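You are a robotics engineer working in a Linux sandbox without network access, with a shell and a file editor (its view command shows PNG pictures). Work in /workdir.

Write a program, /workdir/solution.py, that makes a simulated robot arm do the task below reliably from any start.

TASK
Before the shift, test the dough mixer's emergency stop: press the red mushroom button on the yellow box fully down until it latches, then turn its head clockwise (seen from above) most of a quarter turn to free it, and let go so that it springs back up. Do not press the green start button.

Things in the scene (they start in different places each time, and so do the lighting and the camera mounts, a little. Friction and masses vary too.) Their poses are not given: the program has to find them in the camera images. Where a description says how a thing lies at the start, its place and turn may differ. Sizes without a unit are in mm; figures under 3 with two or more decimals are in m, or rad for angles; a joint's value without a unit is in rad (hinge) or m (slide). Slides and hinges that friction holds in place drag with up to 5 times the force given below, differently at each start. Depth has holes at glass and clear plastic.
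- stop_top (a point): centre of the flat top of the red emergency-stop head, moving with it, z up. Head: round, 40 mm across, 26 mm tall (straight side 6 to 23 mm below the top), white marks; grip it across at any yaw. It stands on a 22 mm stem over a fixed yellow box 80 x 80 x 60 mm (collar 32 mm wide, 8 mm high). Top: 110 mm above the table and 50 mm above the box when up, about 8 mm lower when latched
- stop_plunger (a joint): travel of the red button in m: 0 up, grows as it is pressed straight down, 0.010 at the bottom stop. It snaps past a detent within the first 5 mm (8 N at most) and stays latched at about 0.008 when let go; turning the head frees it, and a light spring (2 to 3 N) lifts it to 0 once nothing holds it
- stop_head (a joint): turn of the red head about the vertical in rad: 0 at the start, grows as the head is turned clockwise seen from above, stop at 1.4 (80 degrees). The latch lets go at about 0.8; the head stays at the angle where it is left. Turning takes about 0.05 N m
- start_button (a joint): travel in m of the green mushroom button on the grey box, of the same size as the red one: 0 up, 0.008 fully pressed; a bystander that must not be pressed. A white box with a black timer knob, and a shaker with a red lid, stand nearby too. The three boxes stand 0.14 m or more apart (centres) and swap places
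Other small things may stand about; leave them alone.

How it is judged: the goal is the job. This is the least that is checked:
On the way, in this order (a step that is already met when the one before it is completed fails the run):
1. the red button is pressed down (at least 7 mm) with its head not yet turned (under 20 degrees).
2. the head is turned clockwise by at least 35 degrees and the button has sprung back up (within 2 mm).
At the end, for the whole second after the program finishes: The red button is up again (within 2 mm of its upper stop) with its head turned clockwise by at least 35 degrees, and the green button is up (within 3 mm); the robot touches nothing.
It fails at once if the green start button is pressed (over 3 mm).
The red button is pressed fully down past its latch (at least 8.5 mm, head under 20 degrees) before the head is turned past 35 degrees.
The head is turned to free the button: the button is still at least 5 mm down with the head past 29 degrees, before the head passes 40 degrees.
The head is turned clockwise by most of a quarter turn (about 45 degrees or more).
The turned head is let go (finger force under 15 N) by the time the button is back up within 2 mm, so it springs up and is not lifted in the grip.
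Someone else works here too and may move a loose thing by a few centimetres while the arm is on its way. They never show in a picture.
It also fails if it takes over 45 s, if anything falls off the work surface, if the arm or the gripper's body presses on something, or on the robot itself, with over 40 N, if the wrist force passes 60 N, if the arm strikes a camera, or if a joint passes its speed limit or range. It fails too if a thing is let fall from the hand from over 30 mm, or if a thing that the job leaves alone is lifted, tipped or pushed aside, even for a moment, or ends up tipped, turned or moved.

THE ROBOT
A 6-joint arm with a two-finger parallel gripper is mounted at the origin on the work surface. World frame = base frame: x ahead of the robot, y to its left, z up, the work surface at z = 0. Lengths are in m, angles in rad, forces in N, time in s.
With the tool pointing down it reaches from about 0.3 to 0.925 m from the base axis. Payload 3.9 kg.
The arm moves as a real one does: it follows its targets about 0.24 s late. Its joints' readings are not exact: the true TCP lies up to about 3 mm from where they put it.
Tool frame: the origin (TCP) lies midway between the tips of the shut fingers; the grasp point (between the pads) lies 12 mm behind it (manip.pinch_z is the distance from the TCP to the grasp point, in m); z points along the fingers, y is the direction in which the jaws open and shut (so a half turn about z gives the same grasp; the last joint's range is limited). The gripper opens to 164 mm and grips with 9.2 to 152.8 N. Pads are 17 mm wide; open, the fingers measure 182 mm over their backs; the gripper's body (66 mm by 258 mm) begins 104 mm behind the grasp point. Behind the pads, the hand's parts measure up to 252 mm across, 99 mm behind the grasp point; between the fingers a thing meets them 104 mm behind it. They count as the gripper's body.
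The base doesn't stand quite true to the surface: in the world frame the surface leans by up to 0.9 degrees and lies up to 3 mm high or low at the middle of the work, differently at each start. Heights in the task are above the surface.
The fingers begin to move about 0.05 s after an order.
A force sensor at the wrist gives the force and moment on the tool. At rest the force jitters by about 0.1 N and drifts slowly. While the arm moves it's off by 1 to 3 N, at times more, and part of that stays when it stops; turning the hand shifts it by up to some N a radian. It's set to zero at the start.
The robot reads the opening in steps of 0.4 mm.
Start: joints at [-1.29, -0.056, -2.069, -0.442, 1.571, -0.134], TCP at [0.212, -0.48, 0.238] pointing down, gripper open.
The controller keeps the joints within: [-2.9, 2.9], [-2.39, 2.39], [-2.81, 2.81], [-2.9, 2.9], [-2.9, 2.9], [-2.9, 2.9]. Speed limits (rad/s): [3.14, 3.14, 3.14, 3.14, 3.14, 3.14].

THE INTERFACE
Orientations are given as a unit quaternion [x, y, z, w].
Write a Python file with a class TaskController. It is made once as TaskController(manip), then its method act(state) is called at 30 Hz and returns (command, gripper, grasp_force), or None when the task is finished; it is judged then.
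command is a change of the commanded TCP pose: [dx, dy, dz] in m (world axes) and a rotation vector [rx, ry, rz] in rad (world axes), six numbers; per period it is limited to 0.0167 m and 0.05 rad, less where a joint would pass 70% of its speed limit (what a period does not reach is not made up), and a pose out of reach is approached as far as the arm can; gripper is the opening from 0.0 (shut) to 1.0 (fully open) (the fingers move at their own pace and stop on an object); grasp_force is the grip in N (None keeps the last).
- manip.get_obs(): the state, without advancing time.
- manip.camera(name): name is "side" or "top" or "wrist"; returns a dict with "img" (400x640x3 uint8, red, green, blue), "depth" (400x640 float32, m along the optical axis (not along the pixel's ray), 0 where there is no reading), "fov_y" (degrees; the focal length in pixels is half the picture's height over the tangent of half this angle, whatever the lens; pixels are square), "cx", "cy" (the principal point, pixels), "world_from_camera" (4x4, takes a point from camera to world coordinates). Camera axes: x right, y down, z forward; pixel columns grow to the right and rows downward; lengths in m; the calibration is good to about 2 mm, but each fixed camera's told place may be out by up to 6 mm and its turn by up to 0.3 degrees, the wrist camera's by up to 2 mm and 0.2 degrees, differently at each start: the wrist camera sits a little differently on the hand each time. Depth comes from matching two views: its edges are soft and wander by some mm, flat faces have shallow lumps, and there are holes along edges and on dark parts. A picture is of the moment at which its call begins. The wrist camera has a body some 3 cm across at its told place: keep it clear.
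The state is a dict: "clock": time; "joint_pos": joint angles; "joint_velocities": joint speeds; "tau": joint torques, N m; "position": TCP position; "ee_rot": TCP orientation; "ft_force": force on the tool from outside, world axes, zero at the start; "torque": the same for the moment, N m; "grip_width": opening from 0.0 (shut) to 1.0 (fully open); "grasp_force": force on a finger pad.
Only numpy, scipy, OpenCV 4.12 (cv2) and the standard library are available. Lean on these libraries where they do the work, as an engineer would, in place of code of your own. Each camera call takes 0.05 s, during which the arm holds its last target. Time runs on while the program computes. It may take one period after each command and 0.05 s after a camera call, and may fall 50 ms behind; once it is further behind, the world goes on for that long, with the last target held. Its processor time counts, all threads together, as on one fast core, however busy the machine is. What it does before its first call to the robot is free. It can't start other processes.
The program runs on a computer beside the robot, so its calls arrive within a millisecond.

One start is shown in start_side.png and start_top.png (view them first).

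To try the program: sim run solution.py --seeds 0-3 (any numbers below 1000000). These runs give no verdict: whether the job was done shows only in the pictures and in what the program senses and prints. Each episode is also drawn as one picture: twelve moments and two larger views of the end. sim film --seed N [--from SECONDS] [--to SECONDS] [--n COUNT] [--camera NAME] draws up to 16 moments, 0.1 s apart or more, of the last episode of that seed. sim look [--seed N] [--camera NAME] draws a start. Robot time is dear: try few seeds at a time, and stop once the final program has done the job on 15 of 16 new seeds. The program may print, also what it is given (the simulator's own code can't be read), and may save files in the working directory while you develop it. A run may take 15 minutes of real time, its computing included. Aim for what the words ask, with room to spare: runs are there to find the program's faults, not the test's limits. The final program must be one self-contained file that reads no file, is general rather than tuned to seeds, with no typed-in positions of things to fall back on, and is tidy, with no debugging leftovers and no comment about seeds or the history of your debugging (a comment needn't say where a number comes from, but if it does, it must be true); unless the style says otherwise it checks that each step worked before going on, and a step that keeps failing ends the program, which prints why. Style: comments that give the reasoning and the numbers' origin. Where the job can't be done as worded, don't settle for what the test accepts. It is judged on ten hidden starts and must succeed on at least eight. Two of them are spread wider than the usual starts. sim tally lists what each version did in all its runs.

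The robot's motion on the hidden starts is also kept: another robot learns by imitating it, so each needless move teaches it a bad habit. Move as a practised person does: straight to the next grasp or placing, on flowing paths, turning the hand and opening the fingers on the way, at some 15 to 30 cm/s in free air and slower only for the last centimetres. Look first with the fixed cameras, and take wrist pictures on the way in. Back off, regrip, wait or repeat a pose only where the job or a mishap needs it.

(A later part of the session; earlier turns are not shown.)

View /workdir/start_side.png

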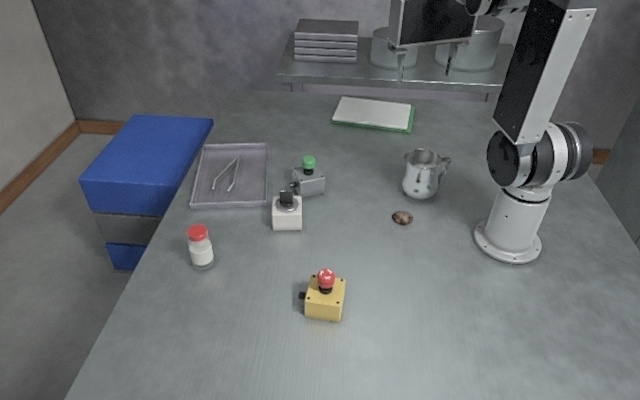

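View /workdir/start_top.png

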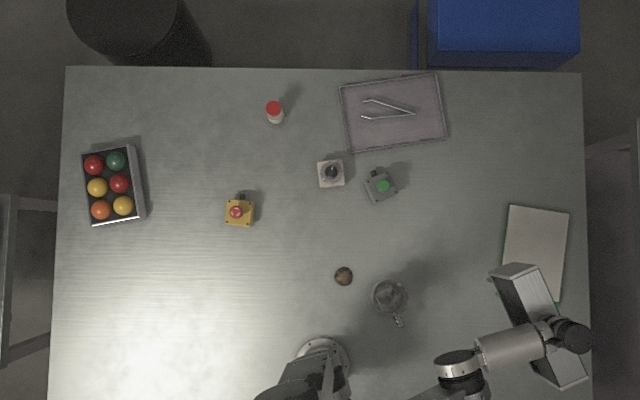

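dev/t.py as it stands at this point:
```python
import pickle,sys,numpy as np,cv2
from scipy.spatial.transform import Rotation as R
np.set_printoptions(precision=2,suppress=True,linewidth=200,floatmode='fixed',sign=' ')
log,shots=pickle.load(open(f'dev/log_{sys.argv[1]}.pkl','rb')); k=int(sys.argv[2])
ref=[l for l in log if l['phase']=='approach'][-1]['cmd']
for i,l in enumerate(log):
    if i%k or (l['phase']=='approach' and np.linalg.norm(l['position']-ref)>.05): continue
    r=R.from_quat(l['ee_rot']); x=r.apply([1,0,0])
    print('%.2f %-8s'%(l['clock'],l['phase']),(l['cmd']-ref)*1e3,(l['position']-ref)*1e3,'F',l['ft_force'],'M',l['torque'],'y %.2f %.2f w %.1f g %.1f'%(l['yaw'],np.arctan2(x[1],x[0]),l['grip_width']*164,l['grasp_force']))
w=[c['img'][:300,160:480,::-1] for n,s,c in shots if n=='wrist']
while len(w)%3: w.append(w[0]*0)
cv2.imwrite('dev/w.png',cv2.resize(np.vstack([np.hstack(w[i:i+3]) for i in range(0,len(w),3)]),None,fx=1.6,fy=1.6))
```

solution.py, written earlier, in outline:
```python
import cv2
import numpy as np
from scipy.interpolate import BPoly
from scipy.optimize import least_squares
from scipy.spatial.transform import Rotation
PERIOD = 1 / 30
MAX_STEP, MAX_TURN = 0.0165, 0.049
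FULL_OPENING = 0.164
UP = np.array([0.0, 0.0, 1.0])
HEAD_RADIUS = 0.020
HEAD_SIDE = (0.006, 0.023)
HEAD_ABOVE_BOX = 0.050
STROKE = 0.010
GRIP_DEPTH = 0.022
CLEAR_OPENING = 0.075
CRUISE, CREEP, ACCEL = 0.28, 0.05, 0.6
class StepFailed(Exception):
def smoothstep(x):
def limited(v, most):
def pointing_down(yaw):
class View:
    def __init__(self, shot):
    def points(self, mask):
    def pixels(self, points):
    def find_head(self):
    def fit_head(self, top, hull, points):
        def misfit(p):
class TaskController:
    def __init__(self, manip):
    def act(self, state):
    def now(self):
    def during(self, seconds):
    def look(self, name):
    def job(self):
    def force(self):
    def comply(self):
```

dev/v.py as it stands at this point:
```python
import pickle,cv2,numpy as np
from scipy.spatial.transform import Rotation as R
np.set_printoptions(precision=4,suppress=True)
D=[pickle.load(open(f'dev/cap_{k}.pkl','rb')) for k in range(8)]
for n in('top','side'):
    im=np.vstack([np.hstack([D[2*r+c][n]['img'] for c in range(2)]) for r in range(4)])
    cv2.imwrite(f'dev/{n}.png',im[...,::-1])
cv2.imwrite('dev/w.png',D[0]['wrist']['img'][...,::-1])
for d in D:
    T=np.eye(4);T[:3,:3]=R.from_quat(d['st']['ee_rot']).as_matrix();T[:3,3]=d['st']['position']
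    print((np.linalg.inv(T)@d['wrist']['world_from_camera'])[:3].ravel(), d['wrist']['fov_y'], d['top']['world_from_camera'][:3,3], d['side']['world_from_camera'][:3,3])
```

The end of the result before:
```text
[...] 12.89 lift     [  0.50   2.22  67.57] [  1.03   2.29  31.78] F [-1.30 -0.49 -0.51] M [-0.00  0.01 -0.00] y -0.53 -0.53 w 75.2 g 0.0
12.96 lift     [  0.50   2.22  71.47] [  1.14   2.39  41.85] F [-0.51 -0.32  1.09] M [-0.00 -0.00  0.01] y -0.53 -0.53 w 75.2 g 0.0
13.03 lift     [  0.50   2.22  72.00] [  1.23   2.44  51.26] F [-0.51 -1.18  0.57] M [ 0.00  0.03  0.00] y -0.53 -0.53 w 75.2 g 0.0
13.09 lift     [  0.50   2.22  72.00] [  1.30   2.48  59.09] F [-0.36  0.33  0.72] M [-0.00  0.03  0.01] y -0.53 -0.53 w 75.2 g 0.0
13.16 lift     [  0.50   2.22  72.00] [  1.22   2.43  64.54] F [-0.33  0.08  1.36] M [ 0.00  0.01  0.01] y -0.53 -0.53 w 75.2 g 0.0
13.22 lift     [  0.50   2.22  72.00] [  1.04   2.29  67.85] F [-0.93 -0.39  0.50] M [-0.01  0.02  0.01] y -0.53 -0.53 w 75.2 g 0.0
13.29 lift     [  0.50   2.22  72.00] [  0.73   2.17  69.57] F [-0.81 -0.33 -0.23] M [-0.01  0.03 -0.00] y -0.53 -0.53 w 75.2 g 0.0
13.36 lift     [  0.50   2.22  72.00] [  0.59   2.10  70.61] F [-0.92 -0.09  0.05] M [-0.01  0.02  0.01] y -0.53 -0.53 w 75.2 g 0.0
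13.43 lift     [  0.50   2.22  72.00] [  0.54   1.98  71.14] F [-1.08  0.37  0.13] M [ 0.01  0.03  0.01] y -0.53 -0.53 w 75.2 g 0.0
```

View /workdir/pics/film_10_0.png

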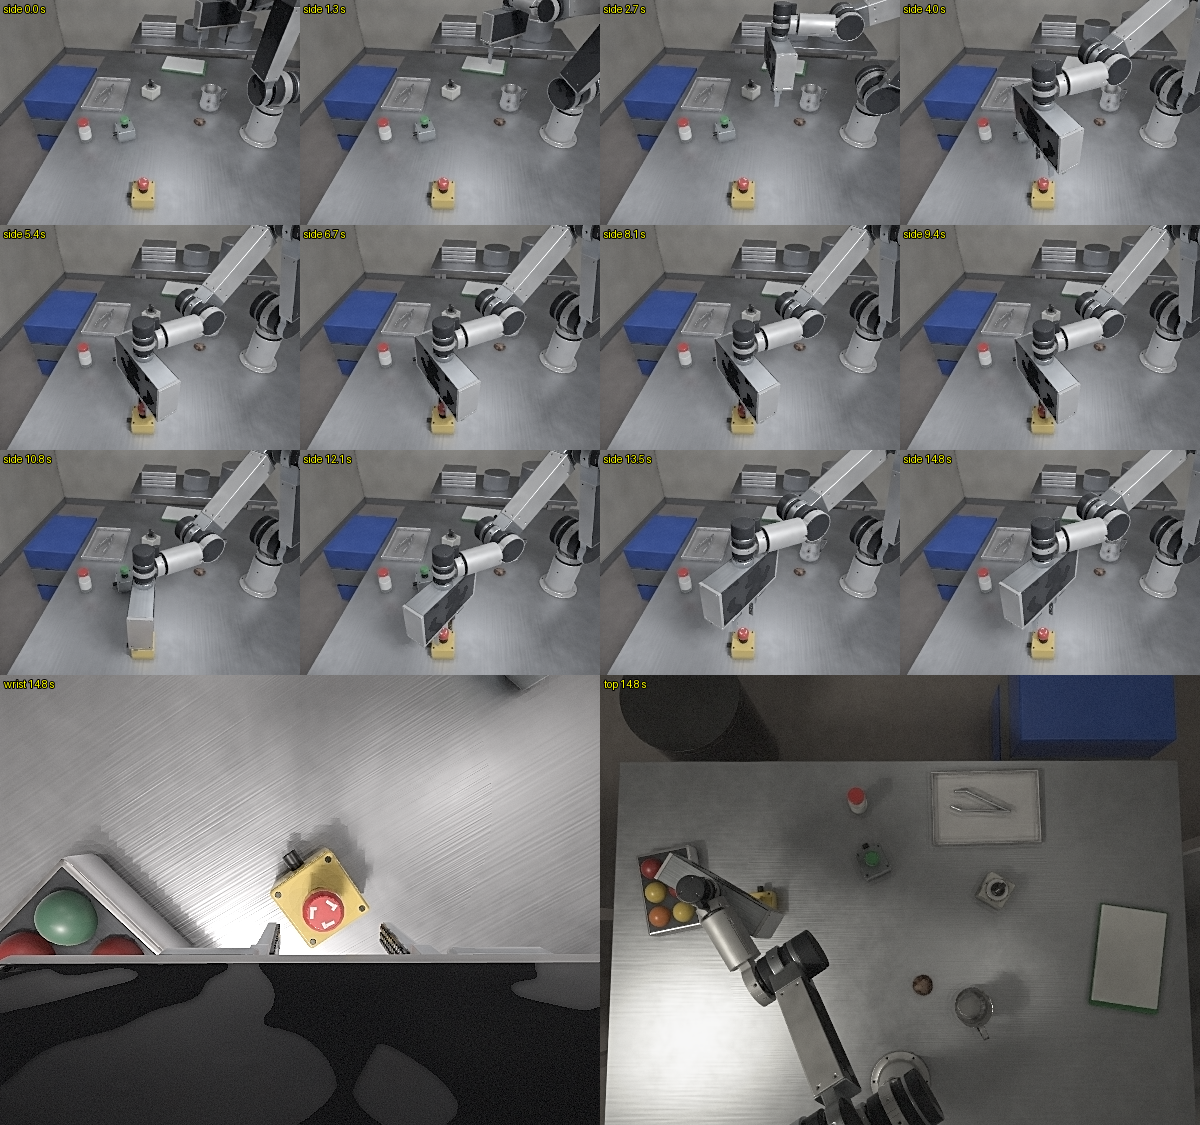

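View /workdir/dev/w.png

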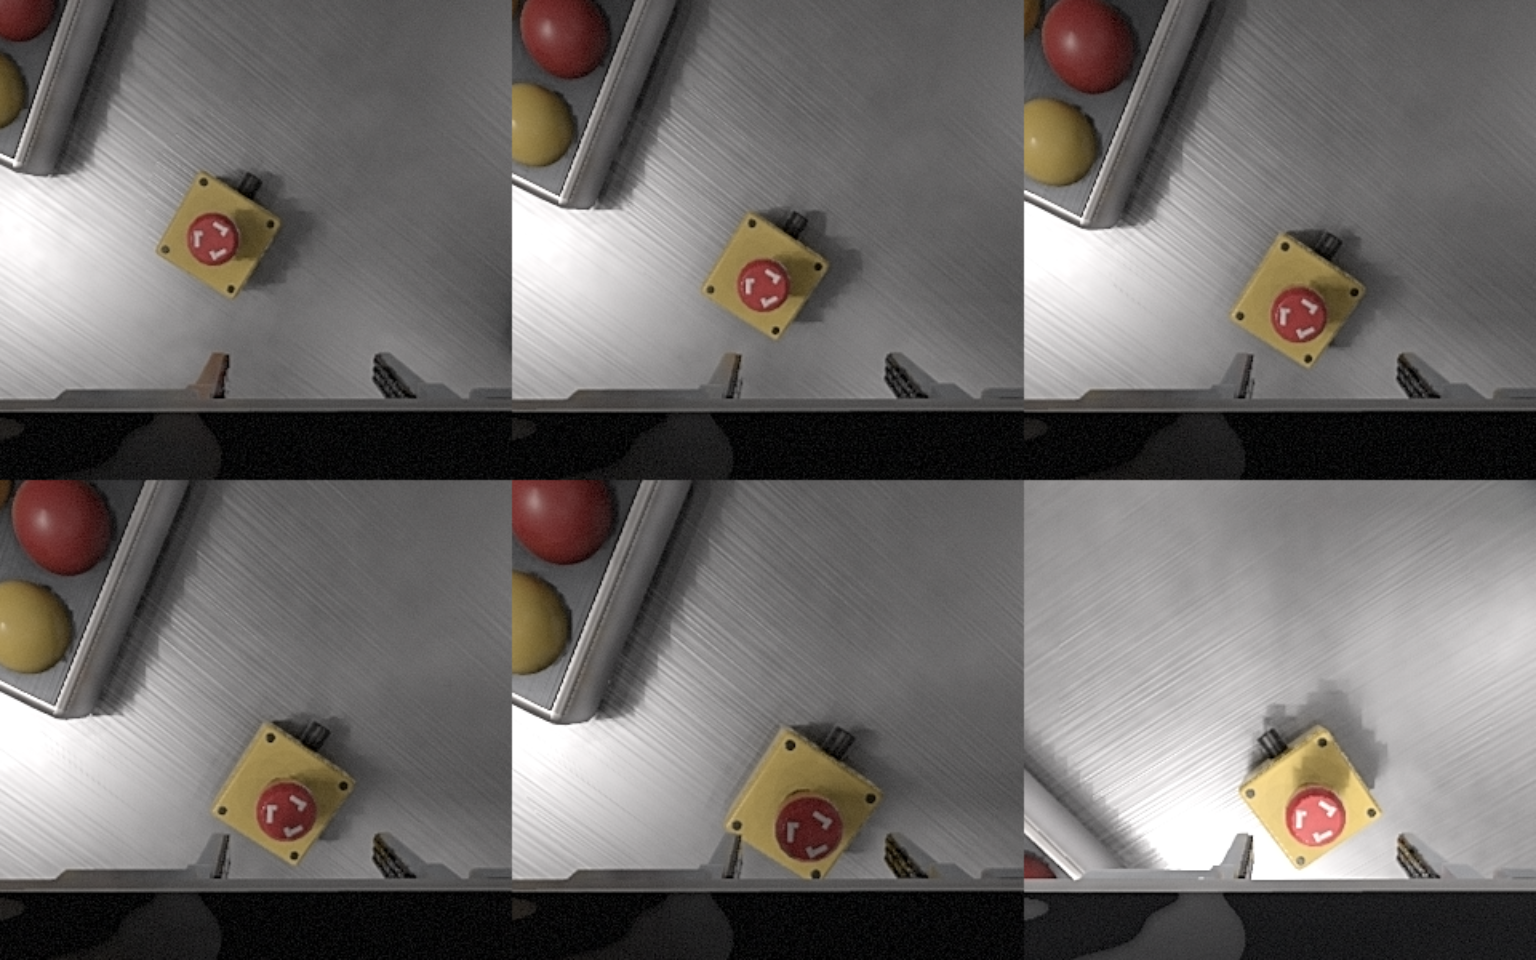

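```bash
cd /workdir; cat > dev/m.py <<'E'
import pickle,sys,numpy as np,cv2
sys.path.insert(0,'.'); from solution import *
rows=[]
for tag in ('034082','036369'):
    log,shots=pickle.load(open(f'dev/log_{tag}.pkl','rb')); row=[]
    w=[c for n,s,c in shots if n=='wrist']
    for c in (w[0],w[2],w[4],w[5]):
        v=View(c); t=v.find_head(); u,r=v.pixels(t[None])[0].astype(int); K=6
        im=cv2.resize(c['img'][r-32:r+32,u-32:u+32,::-1],None,fx=K,fy=K,interpolation=0)
        m=cv2.resize(v.red[r-32:r+32,u-32:u+32],None,fx=K,fy=K,interpolation=0)
        cv2.drawContours(im,cv2.findContours(m,0,1)[0],-1,(0,255,0),1)
        a=np.linspace(0,6.28,60)
        for d,col in((.006,(255,0,0)),(.023,(255,255,0))):
            for p in v.pixels(t+np.c_[.02*np.cos(a),.02*np.sin(a),a*0-d]): cv2.circle(im,tuple(((p-[u-32,r-32]+.5)*K).astype(int)),1,col,-1)
        row.append(im)
    rows.append(np.hstack(row))
cv2.imwrite('dev/c.png',np.vstack(rows))
E
python3 dev/m.py; python3 dev/t.py 036369 3 | awk 'NR>1' | cut -c1-150
```

View /workdir/dev/c.png

```text
3.20 approach [ 0.18  0.13  8.59] [-0.15  0.23 44.46] F [ 1.81  1.00 -1.85] M [ 0.02 -0.06  0.01] y 0.01 0.01 w 75.2 g 0.0
3.35 approach [ 0.05  0.03  1.20] [  0.26   0.37  25.13] F [-0.64  0.20 -1.09] M [ 0.02  0.00  0.02] y 0.01 0.01 w 75.2 g 0.0
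3.45 approach [ 0.00  0.00  0.00] [  0.32   0.35  15.18] F [ 0.30  1.17  0.13] M [ 0.00 -0.02  0.02] y 0.01 0.01 w 75.2 g 0.0
3.55 settle   [ 0.00  0.00  0.00] [ 0.17  0.38  7.96] F [ 0.41  1.38 -1.31] M [ 0.01 -0.00  0.03] y 0.01 0.01 w 75.2 g 0.0
3.65 settle   [ 0.00  0.00  0.00] [ 0.15  0.41  4.01] F [ 0.27  0.88 -1.07] M [-0.00 -0.00  0.02] y 0.01 0.01 w 75.2 g 0.0
3.75 settle   [ 0.00  0.00  0.00] [ 0.21  0.32  2.25] F [ 0.97  1.26 -0.54] M [ 0.02 -0.00  0.02] y 0.01 0.01 w 75.2 g 0.0
3.85 settle   [ 0.00  0.00  0.00] [ 0.28  0.09  1.49] F [ 0.42  1.44 -0.53] M [ 0.01 -0.00  0.02] y 0.01 0.01 w 75.2 g 0.0
3.95 settle   [ 0.00  0.00  0.00] [ 0.25 -0.10  1.07] F [ 0.19  1.06 -0.26] M [ 0.01 -0.01  0.02] y 0.01 0.01 w 75.2 g 0.0
4.05 close    [ 0.00  0.00  0.00] [ 0.19 -0.24  0.86] F [ 0.11  1.30 -0.05] M [ 0.01 -0.01  0.02] y 0.01 0.01 w 74.4 g 0.0
4.15 close    [ 0.00  0.00  0.00] [ 0.20 -0.34  0.77] F [ 0.34  1.16 -0.10] M [ 0.01  0.00  0.02] y 0.01 0.01 w 63.7 g 0.0
4.25 close    [ 0.00  0.00  0.00] [ 0.14 -0.37  0.69] F [ 0.23  1.05 -0.24] M [ 0.01  0.00  0.02] y 0.01 0.01 w 49.3 g 0.0
4.35 close    [ 0.00  0.00  0.00] [ 0.19 -1.19  0.76] F [-0.44 -0.78  1.47] M [-0.19  0.10 -0.02] y 0.01 0.01 w 39.4 g 20.0
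4.45 close    [ 0.00  0.00  0.00] [ 0.21 -1.21  0.76] F [-0.62 -1.02  1.31] M [-0.25  0.12 -0.01] y 0.01 0.01 w 39.4 g 20.0
4.55 close    [ 0.00  0.00  0.00] [ 0.21 -1.19  0.78] F [-0.46 -0.90  1.35] M [-0.24  0.12 -0.01] y 0.01 0.01 w 39.4 g 20.0
4.65 close    [ 0.00  0.00  0.00] [ 0.19 -1.22  0.76] F [-0.50 -1.12  1.51] M [-0.25  0.13 -0.02] y 0.01 0.01 w 39.4 g 20.0
4.75 close    [ 0.00  0.00  0.00] [ 0.19 -1.20  0.75] F [-0.41 -0.80  1.42] M [-0.25  0.12 -0.02] y 0.01 0.01 w 39.4 g 20.0
4.85 close    [ 0.00  0.00  0.00] [ 0.21 -1.18  0.75] F [-0.36 -0.88  1.34] M [-0.24  0.11 -0.01] y 0.01 0.01 w 39.4 g 20.0
4.95 close    [ 0.00  0.00  0.00] [ 0.22 -1.16  0.76] F [-0.42 -1.03  1.42] M [-0.25  0.11 -0.00] y 0.01 0.01 w 39.4 g 20.0
5.05 comply   [-0.02 -0.07  0.00] [ 0.18 -1.17  0.70] F [-0.43 -1.08  1.53] M [-0.28  0.09 -0.03] y 0.01 0.01 w 39.0 g 30.0
5.15 comply   [-0.04 -0.14  0.00] [ 0.21 -1.17  0.71] F [-0.27 -1.05  1.62] M [-0.28  0.06 -0.02] y 0.01 0.01 w 39.0 g 30.0
5.25 comply   [-0.05 -0.21  0.00] [ 0.18 -1.19  0.68] F [-0.35 -0.76  1.41] M [-0.21  0.06 -0.01] y 0.01 0.01 w 39.0 g 30.0
5.35 comply   [-0.07 -0.26  0.00] [ 0.19 -1.19  0.70] F [-0.31 -0.63  1.49] M [-0.17  0.07 -0.03] y 0.01 0.01 w 39.0 g 30.0
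5.45 comply   [-0.07 -0.33  0.00] [ 0.12 -1.17  0.61] F [ 0.09 -1.07  1.61] M [-0.28 -0.04 -0.02] y 0.01 0.01 w 39.0 g 30.0
5.55 comply   [-0.07 -0.41  0.00] [ 0.11 -1.18  0.60] F [ 0.25 -1.35  1.70] M [-0.40 -0.05 -0.02] y 0.01 0.01 w 39.0 g 30.0
5.65 comply   [-0.07 -0.49  0.00] [ 0.14 -1.17  0.68] F [ 0.15 -1.63  1.57] M [-0.51 -0.07 -0.03] y 0.01 0.01 w 39.0 g 30.0
5.75 comply   [-0.07 -0.58  0.00] [ 0.12 -1.14  0.62] F [ 0.32 -1.73  1.69] M [-0.59 -0.08 -0.03] y 0.01 0.01 w 39.0 g 30.0
5.85 press    [-0.06 -0.68 -1.00] [ 0.11 -1.17  0.64] F [ 0.27 -1.97  1.73] M [-0.63 -0.09 -0.04] y 0.01 0.01 w 39.0 g 30.0
5.95 press    [-0.06 -0.78 -2.00] [ 0.12 -1.15  0.52] F [ 0.21 -1.93  1.68] M [-0.66 -0.13 -0.03] y 0.01 0.01 w 39.0 g 30.0
6.05 press    [-0.07 -0.88 -3.00] [ 0.16 -1.17  0.04] F [-0.61 -2.11  4.47] M [-0.61  0.19 -0.04] y 0.01 0.01 w 39.0 g 30.0
6.15 press    [-0.16 -0.97 -4.00] [ 0.31 -1.23 -0.52] F [-2.91 -1.55  6.90] M [-0.52  0.82 -0.04] y 0.01 0.01 w 39.0 g 30.0
6.25 press    [-0.23 -1.05 -5.00] [ 0.12 -1.21 -1.57] F [-1.88 -1.23  5.16] M [-0.49  0.51 -0.04] y 0.01 0.01 w 39.0 g 30.0
6.35 press    [-0.29 -1.14 -6.00] [ 0.03 -1.24 -2.63] F [-1.43 -1.60  3.48] M [-0.46  0.31 -0.04] y 0.01 0.01 w 39.0 g 30.0
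6.45 press    [-0.31 -1.21 -7.00] [-0.10 -1.30 -3.81] F [-0.19 -1.23  2.85] M [-0.39  0.14 -0.02] y 0.01 0.01 w 39.0 g 30.0
6.55 press    [-0.31 -1.29 -8.00] [-0.17 -1.30 -4.85] F [ 0.55 -0.60  2.37] M [-0.32 -0.01 -0.03] y 0.01 0.01 w 39.0 g 30.0
6.65 press    [-0.29 -1.35 -9.00] [-0.22 -1.34 -5.90] F [ 0.97 -0.70  1.51] M [-0.23 -0.11 -0.03] y 0.01 0.01 w 39.0 g 30.0
6.75 press    [ -0.27  -1.41 -10.00] [-0.28 -1.36 -6.96] F [ 1.43 -0.41  0.45] M [-0.14 -0.26 -0.04] y 0.01 0.01 w 39.0 g 30.0
6.85 press    [ -0.24  -1.44 -11.00] [ 0.01 -1.38 -7.73] F [ 0.82  0.55  2.81] M [ 0.05 -0.08 -0.03] y 0.01 0.01 w 39.0 g 30.0
6.95 press    [ -0.23  -1.46 -12.00] [ 0.02 -1.43 -8.65] F [ 0.51  0.82  2.84] M [ 0.16 -0.07 -0.03] y 0.01 0.01 w 39.0 g 30.0
7.05 press    [ -0.23  -1.47 -13.00] [ 0.30 -1.46 -9.36] F [-1.03  1.05  8.36] M [ 0.42  0.54 -0.05] y 0.01 0.01 w 39.0 g 30.0
7.15 press    [ -0.27  -1.47 -13.33] [ 0.96 -1.49 -9.56] F [-6.10  1.99 18.04] M [ 0.61  1.71 -0.05] y 0.01 0.01 w 39.0 g 30.0
7.25 press    [ -0.27  -1.47 -13.33] [ 1.52 -1.50 -9.68] F [-9.90  2.04 24.79] M [ 0.75  2.67 -0.05] y 0.01 0.01 w 39.0 g 30.0
7.35 press    [ -0.27  -1.47 -13.33] [ 1.83 -1.49 -9.75] F [-12.01   2.16  28.56] M [ 0.87  3.20 -0.04] y 0.01 0.01 w 39.0 g 30.0
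7.45 press    [ -0.27  -1.47 -13.33] [ 1.95 -1.52 -9.82] F [-12.58   2.48  30.02] M [ 0.93  3.43 -0.05] y 0.01 0.01 w 39.0 g 30.0
7.55 ease     [ -0.27  -1.47 -13.11] [ 2.03 -1.53 -9.81] F [-13.15   2.48  30.59] M [ 0.91  3.52 -0.05] y 0.01 0.01 w 39.0 g 30.0
7.65 ease     [ -0.27  -1.47 -12.44] [ 2.04 -1.51 -9.83] F [-13.18   2.54  30.72] M [ 0.93  3.54 -0.05] y 0.01 0.01 w 39.0 g 30.0
7.75 ease     [ -0.27  -1.47 -11.78] [ 2.05 -1.53 -9.80] F [-13.24   2.42  30.84] M [ 0.92  3.55 -0.05] y 0.01 0.01 w 39.0 g 30.0
7.85 ease     [ -0.27  -1.47 -11.11] [ 2.01 -1.55 -9.81] F [-12.88   2.65  30.79] M [ 0.90  3.42 -0.04] y 0.01 0.01 w 39.0 g 30.0
7.95 ease     [ -0.27  -1.47 -10.44] [ 1.63 -1.48 -9.73] F [-10.09   1.64  27.14] M [ 0.66  2.81 -0.05] y 0.01 0.01 w 39.0 g 30.0
8.05 ease     [-0.27 -1.47 -9.78] [ 1.17 -1.44 -9.66] F [-7.63  1.19 22.35] M [ 0.38  2.08 -0.06] y 0.01 0.01 w 39.0 g 30.0
8.15 ease     [-0.27 -1.47 -9.11] [ 0.72 -1.42 -9.57] F [-4.31  0.64 17.85] M [ 0.23  1.28 -0.04] y 0.01 0.01 w 39.0 g 30.0
8.25 ease     [-0.27 -1.47 -8.44] [ 0.28 -1.44 -9.45] F [-1.72  0.54 12.66] M [ 0.12  0.47 -0.04] y 0.01 0.01 w 39.0 g 30.0
8.35 ease     [-0.27 -1.47 -8.00] [-0.11 -1.47 -9.32] F [ 1.08 -0.12  6.98] M [-0.00 -0.26 -0.03] y 0.01 0.01 w 39.0 g 30.0
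8.45 ease     [-0.27 -1.47 -8.00] [-0.51 -1.45 -9.23] F [ 3.80 -0.18  2.21] M [-0.12 -0.96 -0.04] y 0.01 0.01 w 39.0 g 30.0
8.55 ease     [-0.27 -1.47 -8.00] [-0.49 -1.39 -8.68] F [ 3.46  0.23  2.84] M [-0.02 -0.92 -0.04] y 0.01 0.01 w 39.0 g 30.0
8.65 ease     [-0.27 -1.47 -8.00] [-0.41 -1.47 -8.19] F [ 3.06  0.62  2.58] M [ 0.14 -0.82 -0.03] y 0.01 0.01 w 39.0 g 30.0
8.75 turn     [-0.24 -1.48 -8.00] [-0.34 -1.52 -7.87] F [ 3.00  1.00  2.65] M [ 0.29 -0.74 -0.03] y 0.01 0.01 w 39.0 g 30.0
8.85 turn     [-0.16 -1.48 -8.00] [-0.33 -1.52 -7.72] F [ 2.63  1.48  2.61] M [ 0.44 -0.68 -0.04] y -0.02 0.01 w 39.0 g 30.0
8.95 turn     [-0.10 -1.46 -8.00] [-0.28 -1.52 -7.63] F [ 2.21  1.93  2.28] M [ 0.58 -0.61  0.09] y -0.07 0.00 w 39.0 g 30.0
9.05 turn     [-0.04 -1.44 -8.00] [-0.22 -1.55 -7.59] F [ 2.77  2.37  2.10] M [ 0.75 -0.53  0.10] y -0.14 -0.02 w 39.0 g 30.0
9.15 turn     [ 0.02 -1.40 -8.00] [-0.19 -1.54 -7.58] F [ 2.35  3.08  2.58] M [ 1.00 -0.53  0.09] y -0.23 -0.05 w 39.0 g 30.0
9.25 turn     [ 0.10 -1.31 -8.00] [-0.26 -1.48 -7.62] F [ 2.91  4.66  1.50] M [ 1.37 -0.63  0.11] y -0.34 -0.11 w 39.0 g 30.0
9.35 turn     [ 0.16 -1.20 -8.00] [-0.12 -1.42 -7.51] F [ 2.02  4.56  1.59] M [ 1.57 -0.65  0.11] y -0.45 -0.19 w 39.0 g 30.0
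9.45 turn     [ 0.21 -1.07 -8.00] [-0.02 -1.34 -7.45] F [ 2.10  6.34  0.79] M [ 1.72 -0.69  0.11] y -0.57 -0.29 w 39.0 g 30.0
9.55 turn     [ 0.29 -0.92 -8.00] [-0.06 -1.17 -7.47] F [ 3.61  6.68 -0.02] M [ 1.78 -0.92  0.13] y -0.69 -0.39 w 39.0 g 30.0
9.65 turn     [ 0.37 -0.77 -8.00] [ 0.10 -0.98 -7.37] F [ 3.56  5.56 -0.24] M [ 1.78 -0.96  0.12] y -0.81 -0.50 w 39.0 g 30.0
9.75 turn     [ 0.48 -0.63 -8.00] [ 0.10 -0.75 -7.37] F [ 3.71  6.39 -0.86] M [ 1.78 -1.19  0.12] y -0.92 -0.62 w 39.0 g 30.0
9.85 turn     [ 0.61 -0.50 -8.00] [ 0.42 -0.67 -7.11] F [ 3.87  5.33  0.62] M [ 1.59 -1.17  0.08] y -1.01 -0.74 w 39.0 g 30.0
9.95 turn     [ 0.69 -0.38 -8.00] [ 0.80 -0.57 -6.79] F [ 2.56  5.33  1.83] M [ 1.43 -0.72  0.10] y -1.09 -0.85 w 39.0 g 30.0
10.05 turn     [ 0.78 -0.24 -8.00] [ 0.90 -0.46 -6.74] F [ 4.05  5.66  3.27] M [ 1.35 -0.77  0.11] y -1.15 -0.95 w 39.0 g 30.0
10.15 turn     [ 0.87 -0.13 -8.00] [ 1.07 -0.35 -6.58] F [ 3.10  5.01  3.39] M [ 1.32 -0.78  0.08] y -1.18 -1.03 w 39.0 g 30.0
10.25 turn     [ 0.96 -0.02 -8.00] [ 1.20 -0.25 -6.47] F [ 2.99  5.07  2.79] M [ 1.28 -0.78  0.08] y -1.19 -1.10 w 39.0 g 30.0
10.35 turn     [ 1.05  0.07 -8.00] [ 1.26 -0.19 -6.43] F [ 2.89  4.46  2.67] M [ 1.22 -0.72  0.08] y -1.19 -1.15 w 39.0 g 30.0
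10.45 turn     [ 1.12  0.18 -8.00] [ 1.34 -0.13 -6.43] F [ 2.70  4.92  3.06] M [ 1.15 -0.68  0.09] y -1.19 -1.17 w 39.0 g 30.0
10.55 turn     [ 1.20  0.28 -8.00] [ 1.42 -0.15 -6.42] F [ 2.46  4.58  2.17] M [ 1.11 -0.62  0.08] y -1.19 -1.18 w 39.0 g 30.0
10.65 turn     [ 1.27  0.38 -8.00] [ 1.42 -0.12 -6.64] F [ 2.56  4.74  2.20] M [ 1.16 -0.66  0.09] y -1.19 -1.19 w 39.0 g 30.0
10.75 open     [ 1.31  0.45 -8.00] [ 1.43 -0.09 -6.81] F [ 2.56  4.55  2.26] M [ 1.12 -0.65  0.08] y -1.19 -1.19 w 39.0 g 30.0
10.85 open     [ 1.31  0.45 -8.00] [ 1.24 -0.54 -7.16] F [-0.42  0.40  0.56] M [-0.04  0.02  0.00] y -1.19 -1.19 w 42.6 g 0.0
10.95 open     [ 1.31  0.45 -8.00] [ 0.85 -1.09 -7.68] F [ 0.33  0.40  0.01] M [ 0.01 -0.00  0.01] y -1.19 -1.19 w 55.3 g 0.0
11.05 open     [ 1.31  0.45 -8.00] [ 0.79 -1.01 -7.78] F [ 0.21  0.29 -0.04] M [ 0.00 -0.02  0.02] y -1.19 -1.19 w 69.6 g 0.0
11.15 open     [ 1.31  0.45 -8.00] [ 0.81 -0.74 -7.83] F [ 0.36  0.15 -0.47] M [ 0.01 -0.01 -0.00] y -1.19 -1.19 w 74.4 g 0.0
11.25 lift     [ 1.31  0.45 -7.47] [ 0.86 -0.44 -7.81] F [ 0.26  0.09 -0.15] M [ 0.01 -0.00  0.00] y -1.19 -1.19 w 74.8 g 0.0
11.35 lift     [ 1.31  0.45 -0.40] [ 1.05 -0.24 -7.67] F [ 0.31  0.18 -0.29] M [ 0.01  0.00  0.00] y -1.19 -1.19 w 74.8 g 0.0
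11.45 lift     [  1.31   0.45  12.74] [ 1.19 -0.14 -6.82] F [ 0.41 -0.27 -1.19] M [-0.02 -0.03 -0.01] y -1.19 -1.19 w 75.2 g 0.0
11.55 lift     [  1.31   0.45  29.15] [ 1.01 -0.04 -1.91] F [-0.11 -0.12 -0.64] M [ 0.00 -0.00  0.01] y -1.19 -1.19 w 75.2 g 0.0
11.65 lift     [  1.31   0.45  46.02] [ 1.33  0.02  8.30] F [-0.08 -0.76 -0.82] M [ 0.00 -0.00  0.01] y -1.19 -1.19 w 75.2 g 0.0
11.75 lift     [  1.31   0.45  60.55] [ 1.69 -0.05 21.97] F [ 0.13 -0.26 -0.25] M [ 0.01  0.00 -0.01] y -1.19 -1.19 w 75.2 g 0.0
11.85 lift     [  1.31   0.45  69.96] [ 2.01 -0.09 37.16] F [-0.72  0.20  1.31] M [-0.00 -0.01 -0.00] y -1.19 -1.19 w 75.2 g 0.0
11.95 lift     [  1.31   0.45  72.00] [ 2.19 -0.10 51.53] F [ 0.80 -0.13  1.36] M [ 0.02 -0.00  0.00] y -1.19 -1.19 w 75.2 g 0.0
12.05 lift     [  1.31   0.45  72.00] [ 2.27 -0.06 62.42] F [ 0.88  0.03  1.22] M [ 0.00  0.00  0.01] y -1.19 -1.19 w 75.2 g 0.0
12.15 lift     [  1.31   0.45  72.00] [ 1.94 -0.06 68.12] F [ 0.31  0.25  0.28] M [ 0.00 -0.01  0.01] y -1.19 -1.19 w 75.2 g 0.0
12.25 lift     [  1.31   0.45  72.00] [  1.56   0.06  70.50] F [ 0.03  0.51  0.31] M [ 0.01 -0.01  0.01] y -1.19 -1.19 w 75.2 g 0.0
12.35 lift     [  1.31   0.45  72.00] [  1.37   0.07  71.50] F [ 0.29 -0.09  0.10] M [-0.00 -0.00 -0.00] y -1.19 -1.19 w 75.2 g 0.0
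```

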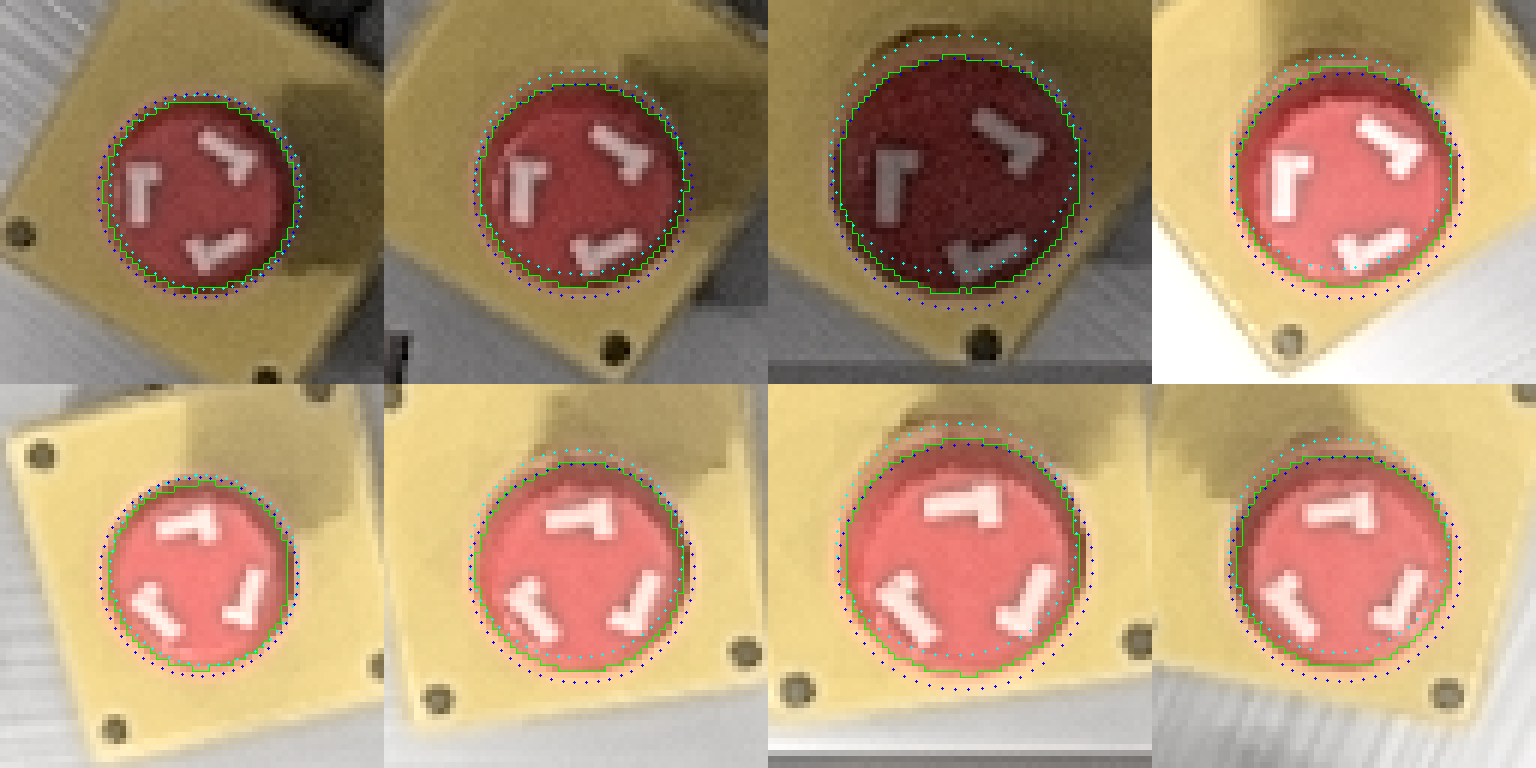

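```bash
cd /workdir; cp solution.py dev/v0.py; cat > solution.py <<'E'
"""Test an emergency stop: press it until it latches, twist it free, let it spring up.

One grasp does the whole job. The hand takes the red head by its straight side, pushes
it to the bottom stop, turns it clockwise and opens. A fixed camera says where to go;
the wrist camera corrects that on the way in, and confirms the press and the release.
Units are m, rad, N and s.
"""
import cv2
import numpy as np
from scipy.interpolate import BPoly
from scipy.optimize import least_squares
from scipy.spatial.transform import Rotation

# The robot, from its description.
PERIOD = 1 / 30
MAX_STEP, MAX_TURN = 0.0165, 0.049  # just under the limits per period, so nothing is cut off
FULL_OPENING = 0.164
UP = np.array([0.0, 0.0, 1.0])

# The button, from the task.
HEAD_RADIUS = 0.020
RIM_DEPTH = 0.006                   # the straight side begins this far below the top
HEAD_ABOVE_BOX = 0.050
STROKE = 0.010
PAST_LATCH = 0.0085                 # the latch holds at about 8 mm
UP_TOLERANCE = 0.002

# The way it is handled.
GRIP_DEPTH = 0.022                  # fingertips below the top: the pads cover the straight side
CLEAR_OPENING = 0.068               # 14 mm a side; the fingers stay about as wide as the box
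HOVER = 0.030                       # fingertips above the top: clear of the head, and it is in view
FIRM_GRIP = 40.0                    # at a friction of 0.3 it carries 24 N or 0.48 N m, against
                                    # the detent's 8 N and a drag of up to 5 x 0.05 N m
LIGHT_GRIP = 12.0                   # still holds the 3 N spring
TWIST = 1.25                        # well past the latch (0.8) and short of the stop (1.4)
CRUISE, ACCEL, BRAKE = 0.28, 0.6, 0.3
ATTEMPTS = 3


class StepFailed(Exception):
    """A step's check did not pass; the message says why."""


def smoothstep(x):
    x = np.clip(x, 0.0, 1.0)
    return x * x * (3 - 2 * x)


def limited(vector, most):
    return vector * min(1.0, most / max(np.linalg.norm(vector), 1e-12))


def bearing(vector):
    return np.arctan2(vector[1], vector[0])


def plan_reach(start, goal):
    """Times and points of one curve that leaves start level and comes straight down on goal."""
    above = np.array([goal[0], goal[1], start[2]])
    # The arm reaches no nearer to its base than about 0.3 m, so a line that passes within
    # 0.36 m is bowed outwards. The curve follows this control point by about 1 / 2.5.
    nearest = np.linalg.norm(np.linspace(start, above)[:, :2], axis=1).min()
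    bow = max(0.0, min(0.36, np.linalg.norm(goal[:2])) - nearest)
    middle = (start + above) / 2
    middle[:2] *= 1 + 2.5 * bow / np.linalg.norm(middle[:2])
    # Three control points over the goal keep the fingers high until past the neighbours.
    controls = np.array([start, middle, above, above, 0.6 * above + 0.4 * goal, goal])
    points = BPoly(controls[:, None, :], [0, 1])(np.linspace(0, 1, 400))
    steps = np.linalg.norm(np.diff(points, axis=0), axis=1)
    along = np.append(0, np.cumsum(steps))
    speed = np.minimum(CRUISE, np.sqrt(2 * np.minimum(ACCEL * along, BRAKE * (along[-1] - along))))
    return np.append(0, np.cumsum(2 * steps / np.maximum(speed[1:] + speed[:-1], 1e-6))), points


class View:
    """One colour and depth picture, and what can be measured of the red head in it."""

    def __init__(self, shot):
        self.image, self.depth = shot["img"], shot["depth"]
        self.focal = self.depth.shape[0] / 2 / np.tan(np.radians(shot["fov_y"]) / 2)
        self.centre = np.array([shot["cx"], shot["cy"]])
        self.rot = shot["world_from_camera"][:3, :3]
        self.origin = shot["world_from_camera"][:3, 3]

    def points(self, mask):
        """World points of the masked pixels that have depth, and the area each one covers."""
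        rows, cols = np.nonzero((mask > 0) & (self.depth > 0))
        z = self.depth[rows, cols]
        xy = (np.column_stack([cols, rows]) - self.centre) * (z / self.focal)[:, None]
        return np.column_stack([xy, z]) @ self.rot.T + self.origin, (z / self.focal) ** 2

    def pixels(self, points):
        local = (points - self.origin) @ self.rot
        return self.centre + self.focal * local[:, :2] / local[:, 2:]

    def patch(self, outline):
        return cv2.fillConvexPoly(np.zeros(self.depth.shape, np.uint8), outline, 255)

    @staticmethod
    def ring(centre, radius):
        angles = np.linspace(0, 2 * np.pi, 48, endpoint=False)
        return centre + radius * np.column_stack([np.cos(angles), np.sin(angles), 0 * angles])

    def find_head(self):
        """Rough top centre and pixel outline of the head, or (None, None).

        Other things are red too, so the head is the red blob of about its size that has
        the most yellow around it at the height of the box's lid.
        """
        hsv = cv2.cvtColor(self.image, cv2.COLOR_RGB2HSV)
        # Saturation and brightness limits are low, to allow for glare and the hand's shadow.
        red = cv2.inRange(hsv, (0, 65, 25), (8, 255, 255))
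        red |= cv2.inRange(hsv, (170, 65, 25), (180, 255, 255))
        red = cv2.morphologyEx(red, cv2.MORPH_CLOSE, np.ones((3, 3), np.uint8))
        yellow, yellow_area = self.points(cv2.inRange(hsv, (13, 50, 25), (38, 255, 255)))
        best, most_lid = (None, None), 0.001  # a fifth of the lid that the head leaves free
        for contour in cv2.findContours(red, cv2.RETR_EXTERNAL, cv2.CHAIN_APPROX_SIMPLE)[0]:
            outline = cv2.convexHull(contour)[:, 0]
            if cv2.contourArea(outline) < 30:
                continue
            points, area = self.points(self.patch(outline))
            if not 0.3 < area.sum() / (np.pi * HEAD_RADIUS ** 2) < 2.0:
                continue
            top = np.append(np.median(points[:, :2], axis=0), np.percentile(points[:, 2], 80))
            offset = yellow - (top - HEAD_ABOVE_BOX * UP)
            # The lid's corners are 57 mm out; a latched head sits up to 10 mm lower.
            on_lid = (np.hypot(offset[:, 0], offset[:, 1]) < 0.06) & (abs(offset[:, 2]) < 0.018)
            if yellow_area[on_lid].sum() > most_lid:
                best, most_lid = (top, outline), yellow_area[on_lid].sum()
        return best

    def top_height(self, top):
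        """Height of the head's flat top, which is expected near top, or None."""
        # Only the middle is used, because depth is soft towards the edges.
        outline = self.pixels(self.ring(top, HEAD_RADIUS)).round().astype(np.int32)
        points, _ = self.points(self.patch(outline))
        middle = np.linalg.norm(points[:, :2] - top[:2], axis=1) < HEAD_RADIUS / 2
        return np.median(points[middle, 2]) if middle.sum() >= 20 else None

    def measure_head(self):
        """Top centre of the head in a close view from above, or None.

        The colour outline is sharper than depth. It is the upper rim only: the side
        below mirrors the yellow lid and does not look red.
        """
        top, outline = self.find_head()
        height = None if top is None else self.top_height(top)
        if height is None:
            return None
        directions = self.ring(np.zeros(3), 1.0)[:, :2].T
        extent = (outline @ directions).max(axis=0)

        def misfit(guess):
            x, y, radius = guess
            rim = self.pixels(self.ring(np.array([x, y, height - RIM_DEPTH]), radius))
            return (rim @ directions).max(axis=0) - extent

        fit = least_squares(misfit, [top[0], top[1], HEAD_RADIUS], method="lm")
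        # A partly hidden head is not round to within a pixel, and would give a false centre.
        if np.std(fit.fun) > 1.0 or abs(fit.x[2] - HEAD_RADIUS) > 0.003:
            return None
        return np.array([fit.x[0], fit.x[1], height])


class TaskController:
    """The steps are generators: they set pos, yaw, opening and grip, and yield each period."""

    def __init__(self, manip):
        cv2.setNumThreads(1)
        self.manip = manip
        self.state = None
        self.pos = self.yaw = None      # the wanted pose; the tool always points down
        self.sent = None                # the pose that the commands so far add up to
        self.opening, self.grip = FULL_OPENING, FIRM_GRIP
        self.top = None                 # centre of the head's top as last seen before a grasp
        self.rest_height = None         # its height before it was first touched
        self.force_zero, self.torque_zero = np.zeros(3), 0.0
        self.steps = self.job()

    def act(self, state):
        self.state = state
        if self.sent is None:
            self.pos, self.yaw = np.array(state["position"], float), self.hand_yaw
            self.sent = self.pos.copy(), Rotation.from_quat(state["ee_rot"])
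        try:
            next(self.steps)
        except StopIteration:
            return None
        pos, rot = self.sent
        wanted = Rotation.from_euler("xz", [np.pi, self.yaw])
        step = limited(self.pos - pos, MAX_STEP)
        turn = limited((wanted * rot.inv()).as_rotvec(), MAX_TURN)
        self.sent = pos + step, Rotation.from_rotvec(turn) * rot
        return np.concatenate([step, turn]), self.opening / FULL_OPENING, self.grip

    # Senses and time

    @property
    def now(self):
        return self.state["clock"]

    @property
    def height(self):
        return self.state["position"][2]

    @property
    def hand_yaw(self):
        return bearing(Rotation.from_quat(self.state["ee_rot"]).apply([1, 0, 0]))

    @property
    def width(self):
        return self.state["grip_width"] * FULL_OPENING

    @property
    def force(self):
        return self.state["ft_force"] - self.force_zero

    def look(self, camera):
        view = View(self.manip.camera(camera))
        self.state = self.manip.get_obs()  # the picture took time
        return view

    def elapsed(self, limit):
        """For each period up to limit, the time that will have passed at its end."""
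        start = self.now
        while self.now - start < limit:
            yield self.now - start + PERIOD

    def wait_for(self, condition, limit, complaint):
        for _ in self.elapsed(limit):
            if condition():
                return
            yield
        raise StepFailed(complaint)

    # The job

    def job(self):
        self.top = self.find_button()
        if self.top is None:
            print("Stopped: neither fixed camera shows a red head on a yellow box.")
            return
        # The head takes any yaw, so the hand swings with the base. The last joint then stays
        # where it is, near the middle of its range, with room for the twist.
        grasp_yaw = self.yaw + bearing(self.top) - bearing(self.pos)
        for attempt in range(1, ATTEMPTS + 1):
            try:
                yield from self.reach(grasp_yaw)
                yield from self.grasp()
                yield from self.press()
                yield from self.twist()
                yield from self.let_go()
                self.check_sprung_up()
            except StepFailed as why:
                print(f"Attempt {attempt} failed: {why}.")
                yield from self.back_off()
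            else:
                print("Done: the stop was pressed home and turned free, and it sprang back up.")
                return
        print(f"Stopped: the test failed {ATTEMPTS} times.")

    def find_button(self):
        for camera in ("top", "side") * 2:
            top, _ = self.look(camera).find_head()
            if top is not None:
                return top
        return None

    def reach(self, grasp_yaw):
        """Bring the open fingers down around the head, correcting the aim on the way."""
        aim, first_yaw, first_opening = self.top, self.yaw, self.opening
        times, points = plan_reach(self.pos, aim - GRIP_DEPTH * UP)
        times *= max(1.0, abs(grasp_yaw - first_yaw) / 0.8 / times[-1])  # time to turn, too
        # The head is in the wrist camera's view from about 0.14 m; the second, nearer
        # picture still leaves time to steer.
        look_within = [0.14, 0.08]
        seen, shift, t, last = False, np.zeros(3), 0.0, self.now - PERIOD
        for _ in self.elapsed(times[-1] + 2.0):
            # Unless the aim is confirmed, the hand waits above the head and keeps looking.
            unsure = not seen or np.linalg.norm(self.top - aim - shift) > 0.008
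            waiting = unsure and self.pos[2] < self.top[2] + HOVER + 0.02
            distance = np.linalg.norm(self.state["position"] - self.top)
            if (look_within and distance < look_within[0]) or (waiting and not seen):
                look_within = look_within[1:]
                top = self.look("wrist").measure_head()
                if top is not None:
                    self.top, seen = top, True
            if not waiting:
                t = min(times[-1], t + self.now - last)
            last = self.now
            shift += limited(0.35 * (self.top - aim - shift), 0.005)
            self.pos = np.array([np.interp(t, times, axis) for axis in points.T]) + shift
            share = smoothstep(t / (0.8 * times[-1]))
            self.yaw = first_yaw + share * (grasp_yaw - first_yaw)
            self.opening = first_opening + share * (CLEAR_OPENING - first_opening)
            if np.linalg.norm(self.force) > 15.0:  # in free motion it reads a few N
                raise StepFailed("the hand met something on the way in")
            # The arm trails its target and covers the last 4 mm while the fingers close.
            if t == times[-1] and self.height - self.pos[2] < 0.004:
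                if self.rest_height is None:
                    self.rest_height = self.top[2]
                return
            yield
        raise StepFailed("the hand did not arrive" if seen else "the wrist camera missed the head")

    def grasp(self):
        self.opening, self.grip = 0.0, FIRM_GRIP
        free = [(*self.state["ft_force"], self.state["torque"][2])]
        for _ in self.elapsed(1.0):
            yield
            if self.width > 2 * HEAD_RADIUS + 0.010:
                free.append((*self.state["ft_force"], self.state["torque"][2]))
            if self.state["grasp_force"] > FIRM_GRIP / 2:
                break
        # The last readings before contact take out the offset that the motion has left.
        zero = np.mean(free[-3:], axis=0)
        self.force_zero, self.torque_zero = zero[:3], zero[3]
        if abs(self.width - 2 * HEAD_RADIUS) > 0.004:
            raise StepFailed(f"the fingers closed to {self.width * 1000:.0f} mm, not on the head")

    def press(self):
        """Push the head to its bottom stop; the hand is left aiming for the latched height."""
        # The hand's height with the head fully up; on a retry the head may be latched already.
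        level = self.height + self.rest_height - self.top[2]
        start = self.pos[2]
        for t in self.elapsed(2.0):
            # The arm gives about 1 mm per 9 N (measured), so aiming 2 mm past the stop presses
            # firmly and no more. If the stop is still not felt, the hand creeps on at 3 mm/s.
            end = level - STROKE - 0.002 - 0.003 * max(0.0, t - 0.9)
            self.pos[2] = start + smoothstep(t / 0.5) * (end - start)
            # Past the latch only the 3 N spring pushes back, so 8 N there is the stop.
            if level - self.height > PAST_LATCH and self.force[2] > 8.0:
                break
            if self.force[2] > 30.0:
                raise StepFailed("the button jammed before its latch")
            yield
        else:
            raise StepFailed("the button's bottom stop was not felt")
        # Travel of the hand proves nothing if the pads slid, so look at the head itself.
        height = self.look("wrist").top_height(self.top - STROKE * UP)
        if height is not None and self.rest_height - height < PAST_LATCH:
            raise StepFailed("the head did not go down with the fingers")
        self.pos[2] = level - PAST_LATCH

    def twist(self):
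        """Turn the head clockwise seen from above, which is towards lower yaw."""
        start = self.yaw
        for t in self.elapsed(2.5):
            self.yaw = start - TWIST * smoothstep(t / 1.35)  # peaks under the 1.5 rad/s limit
            # The hand's axis misses the stem by a few mm, so it gives way to sideways force.
            self.pos[:2] += limited(0.0005 * self.force[:2], 0.01) * PERIOD
            to_go = (self.hand_yaw - start + TWIST + np.pi) % (2 * np.pi) - np.pi
            if to_go < 0.15:
                self.grip = LIGHT_GRIP  # so that the head is let go cleanly
            if to_go < 0.05:
                return
            # Over twice the worst drag: the head is at its stop, as it may be on a retry.
            if self.state["torque"][2] - self.torque_zero > 0.6:
                self.yaw = start - TWIST + to_go
                return
            yield
        raise StepFailed("the hand did not finish its turn")

    def let_go(self):
        """Open first, so that the spring and not the hand lifts the head, then rise clear."""
        self.opening = CLEAR_OPENING
        yield from self.wait_for(lambda: self.width > 2 * HEAD_RADIUS + 0.008, 1.0,
                                 "the fingers did not open")
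        start = self.pos[2]
        end = max(start, (self.rest_height or self.top[2]) + HOVER)
        for t in self.elapsed(1.5):
            self.pos[2] = start + smoothstep(t / 0.45) * (end - start)
            if self.height > end - 0.005:
                return
            yield
        raise StepFailed("the hand did not rise")

    def check_sprung_up(self):
        """The latch lets go only past 0.8 rad, so a head that is up again has also turned."""
        for _ in range(3):
            height = self.look("wrist").top_height(self.top)
            if height is not None:
                if self.rest_height - height > UP_TOLERANCE:
                    raise StepFailed("the button stayed down")
                return
        raise StepFailed("the wrist camera could not measure the released head")

    def back_off(self):
        """After a failed step: take the load off, and get clear of the head."""
        self.pos = np.array(self.state["position"], float)
        try:
            yield from self.let_go()
        except StepFailed as why:
            print(f"While backing off, {why}.")
E
cat >> dev/wrap.txt <<'E'

_th=View.top_height
def _th2(s,t):
    h=_th(s,t); print('  height',None if h is None else round(h*1e3,2)); return h
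View.top_height=_th2
_mh=View.measure_head
def _mh2(s):
    r=_mh(s); print('  head',r); return r
View.measure_head=_mh2
E
cat > dev/a.py <<'E'
import pickle,sys,numpy as np,cv2,time
sys.path.insert(0,'.'); from solution import *
np.set_printoptions(precision=4,suppress=True)
for k in range(8):
    d=pickle.load(open(f'dev/cap_{k}.pkl','rb')); t=time.time()
    print(View(d['top']).find_head()[0],View(d['side']).find_head()[0],round(time.time()-t,3))
for tag in ('034082','036369'):
    log,shots=pickle.load(open(f'dev/log_{tag}.pkl','rb'))
    for n,s,c in shots:
        if n=='wrist': t=time.time();print(View(c).measure_head(),round(time.time()-t,3))
s=np.array([.212,-.48,.238])
for g in ([.35,.45],[.33,0],[.7,.3],[.4,-.35],[.3,.35]):
    T,P=plan_reach(s,np.array(g+[.088])); d=np.linalg.norm(P[:,:2]-g,axis=1)
    print(g,T[-1].round(2),np.linalg.norm(P[:,:2],axis=1).min().round(3),[P[d<r][0,2].round(3) for r in(.1,.05,.01,.003)])
E
python3 dev/a.py
```

```text
[0.4573 0.0538 0.1149] [0.4575 0.0702 0.109 ] 0.029
[ 0.3982 -0.3303  0.1109] [ 0.3975 -0.3134  0.1001] 0.023
[0.6091 0.0052 0.1051] [0.6148 0.0045 0.1043] 0.013
[0.5084 0.3996 0.1212] [0.5014 0.4119 0.1114] 0.023
[0.3919 0.381  0.1106] [0.3919 0.3912 0.1099] 0.017
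[0.5597 0.3304 0.1211] [0.5599 0.3473 0.1122] 0.018
[ 0.5878 -0.1249  0.1085] [ 0.5878 -0.1155  0.1074] 0.025
[0.5369 0.2189 0.1199] [0.5378 0.2392 0.1151] 0.018
[0.5038 0.4013 0.1145] 0.021
[0.5041 0.4016 0.1145] 0.015
[0.5041 0.4017 0.1145] 0.014
[0.5042 0.4019 0.1145] 0.014
[0.5044 0.4018 0.1144] 0.017
[0.5047 0.4036 0.1144] 0.015
[ 0.617  -0.0026  0.1081] 0.014
[ 0.6174 -0.0023  0.1079] 0.013
[ 0.6175 -0.0022  0.108 ] 0.013
[ 0.6174 -0.0023  0.1077] 0.013
[ 0.6174 -0.0022  0.1077] 0.013
[ 0.6202 -0.0028  0.1079] 0.011
[0.35, 0.45] 4.48 0.362 [np.float64(0.223), np.float64(0.212), np.float64(0.182), np.float64(0.162)]
[0.33, 0] 2.86 0.324 [np.float64(0.231), np.float64(0.222), np.float64(0.194), np.float64(0.172)]
[0.7, 0.3] 4.34 0.434 [np.float64(0.224), np.float64(0.213), np.float64(0.183), np.float64(0.163)]
[0.4, -0.35] 1.95 0.515 [np.float64(0.237), np.float64(0.232), np.float64(0.209), np.float64(0.187)]
[0.3, 0.35] 4.15 0.356 [np.float64(0.223), np.float64(0.212), np.float64(0.181), np.float64(0.161)]
```

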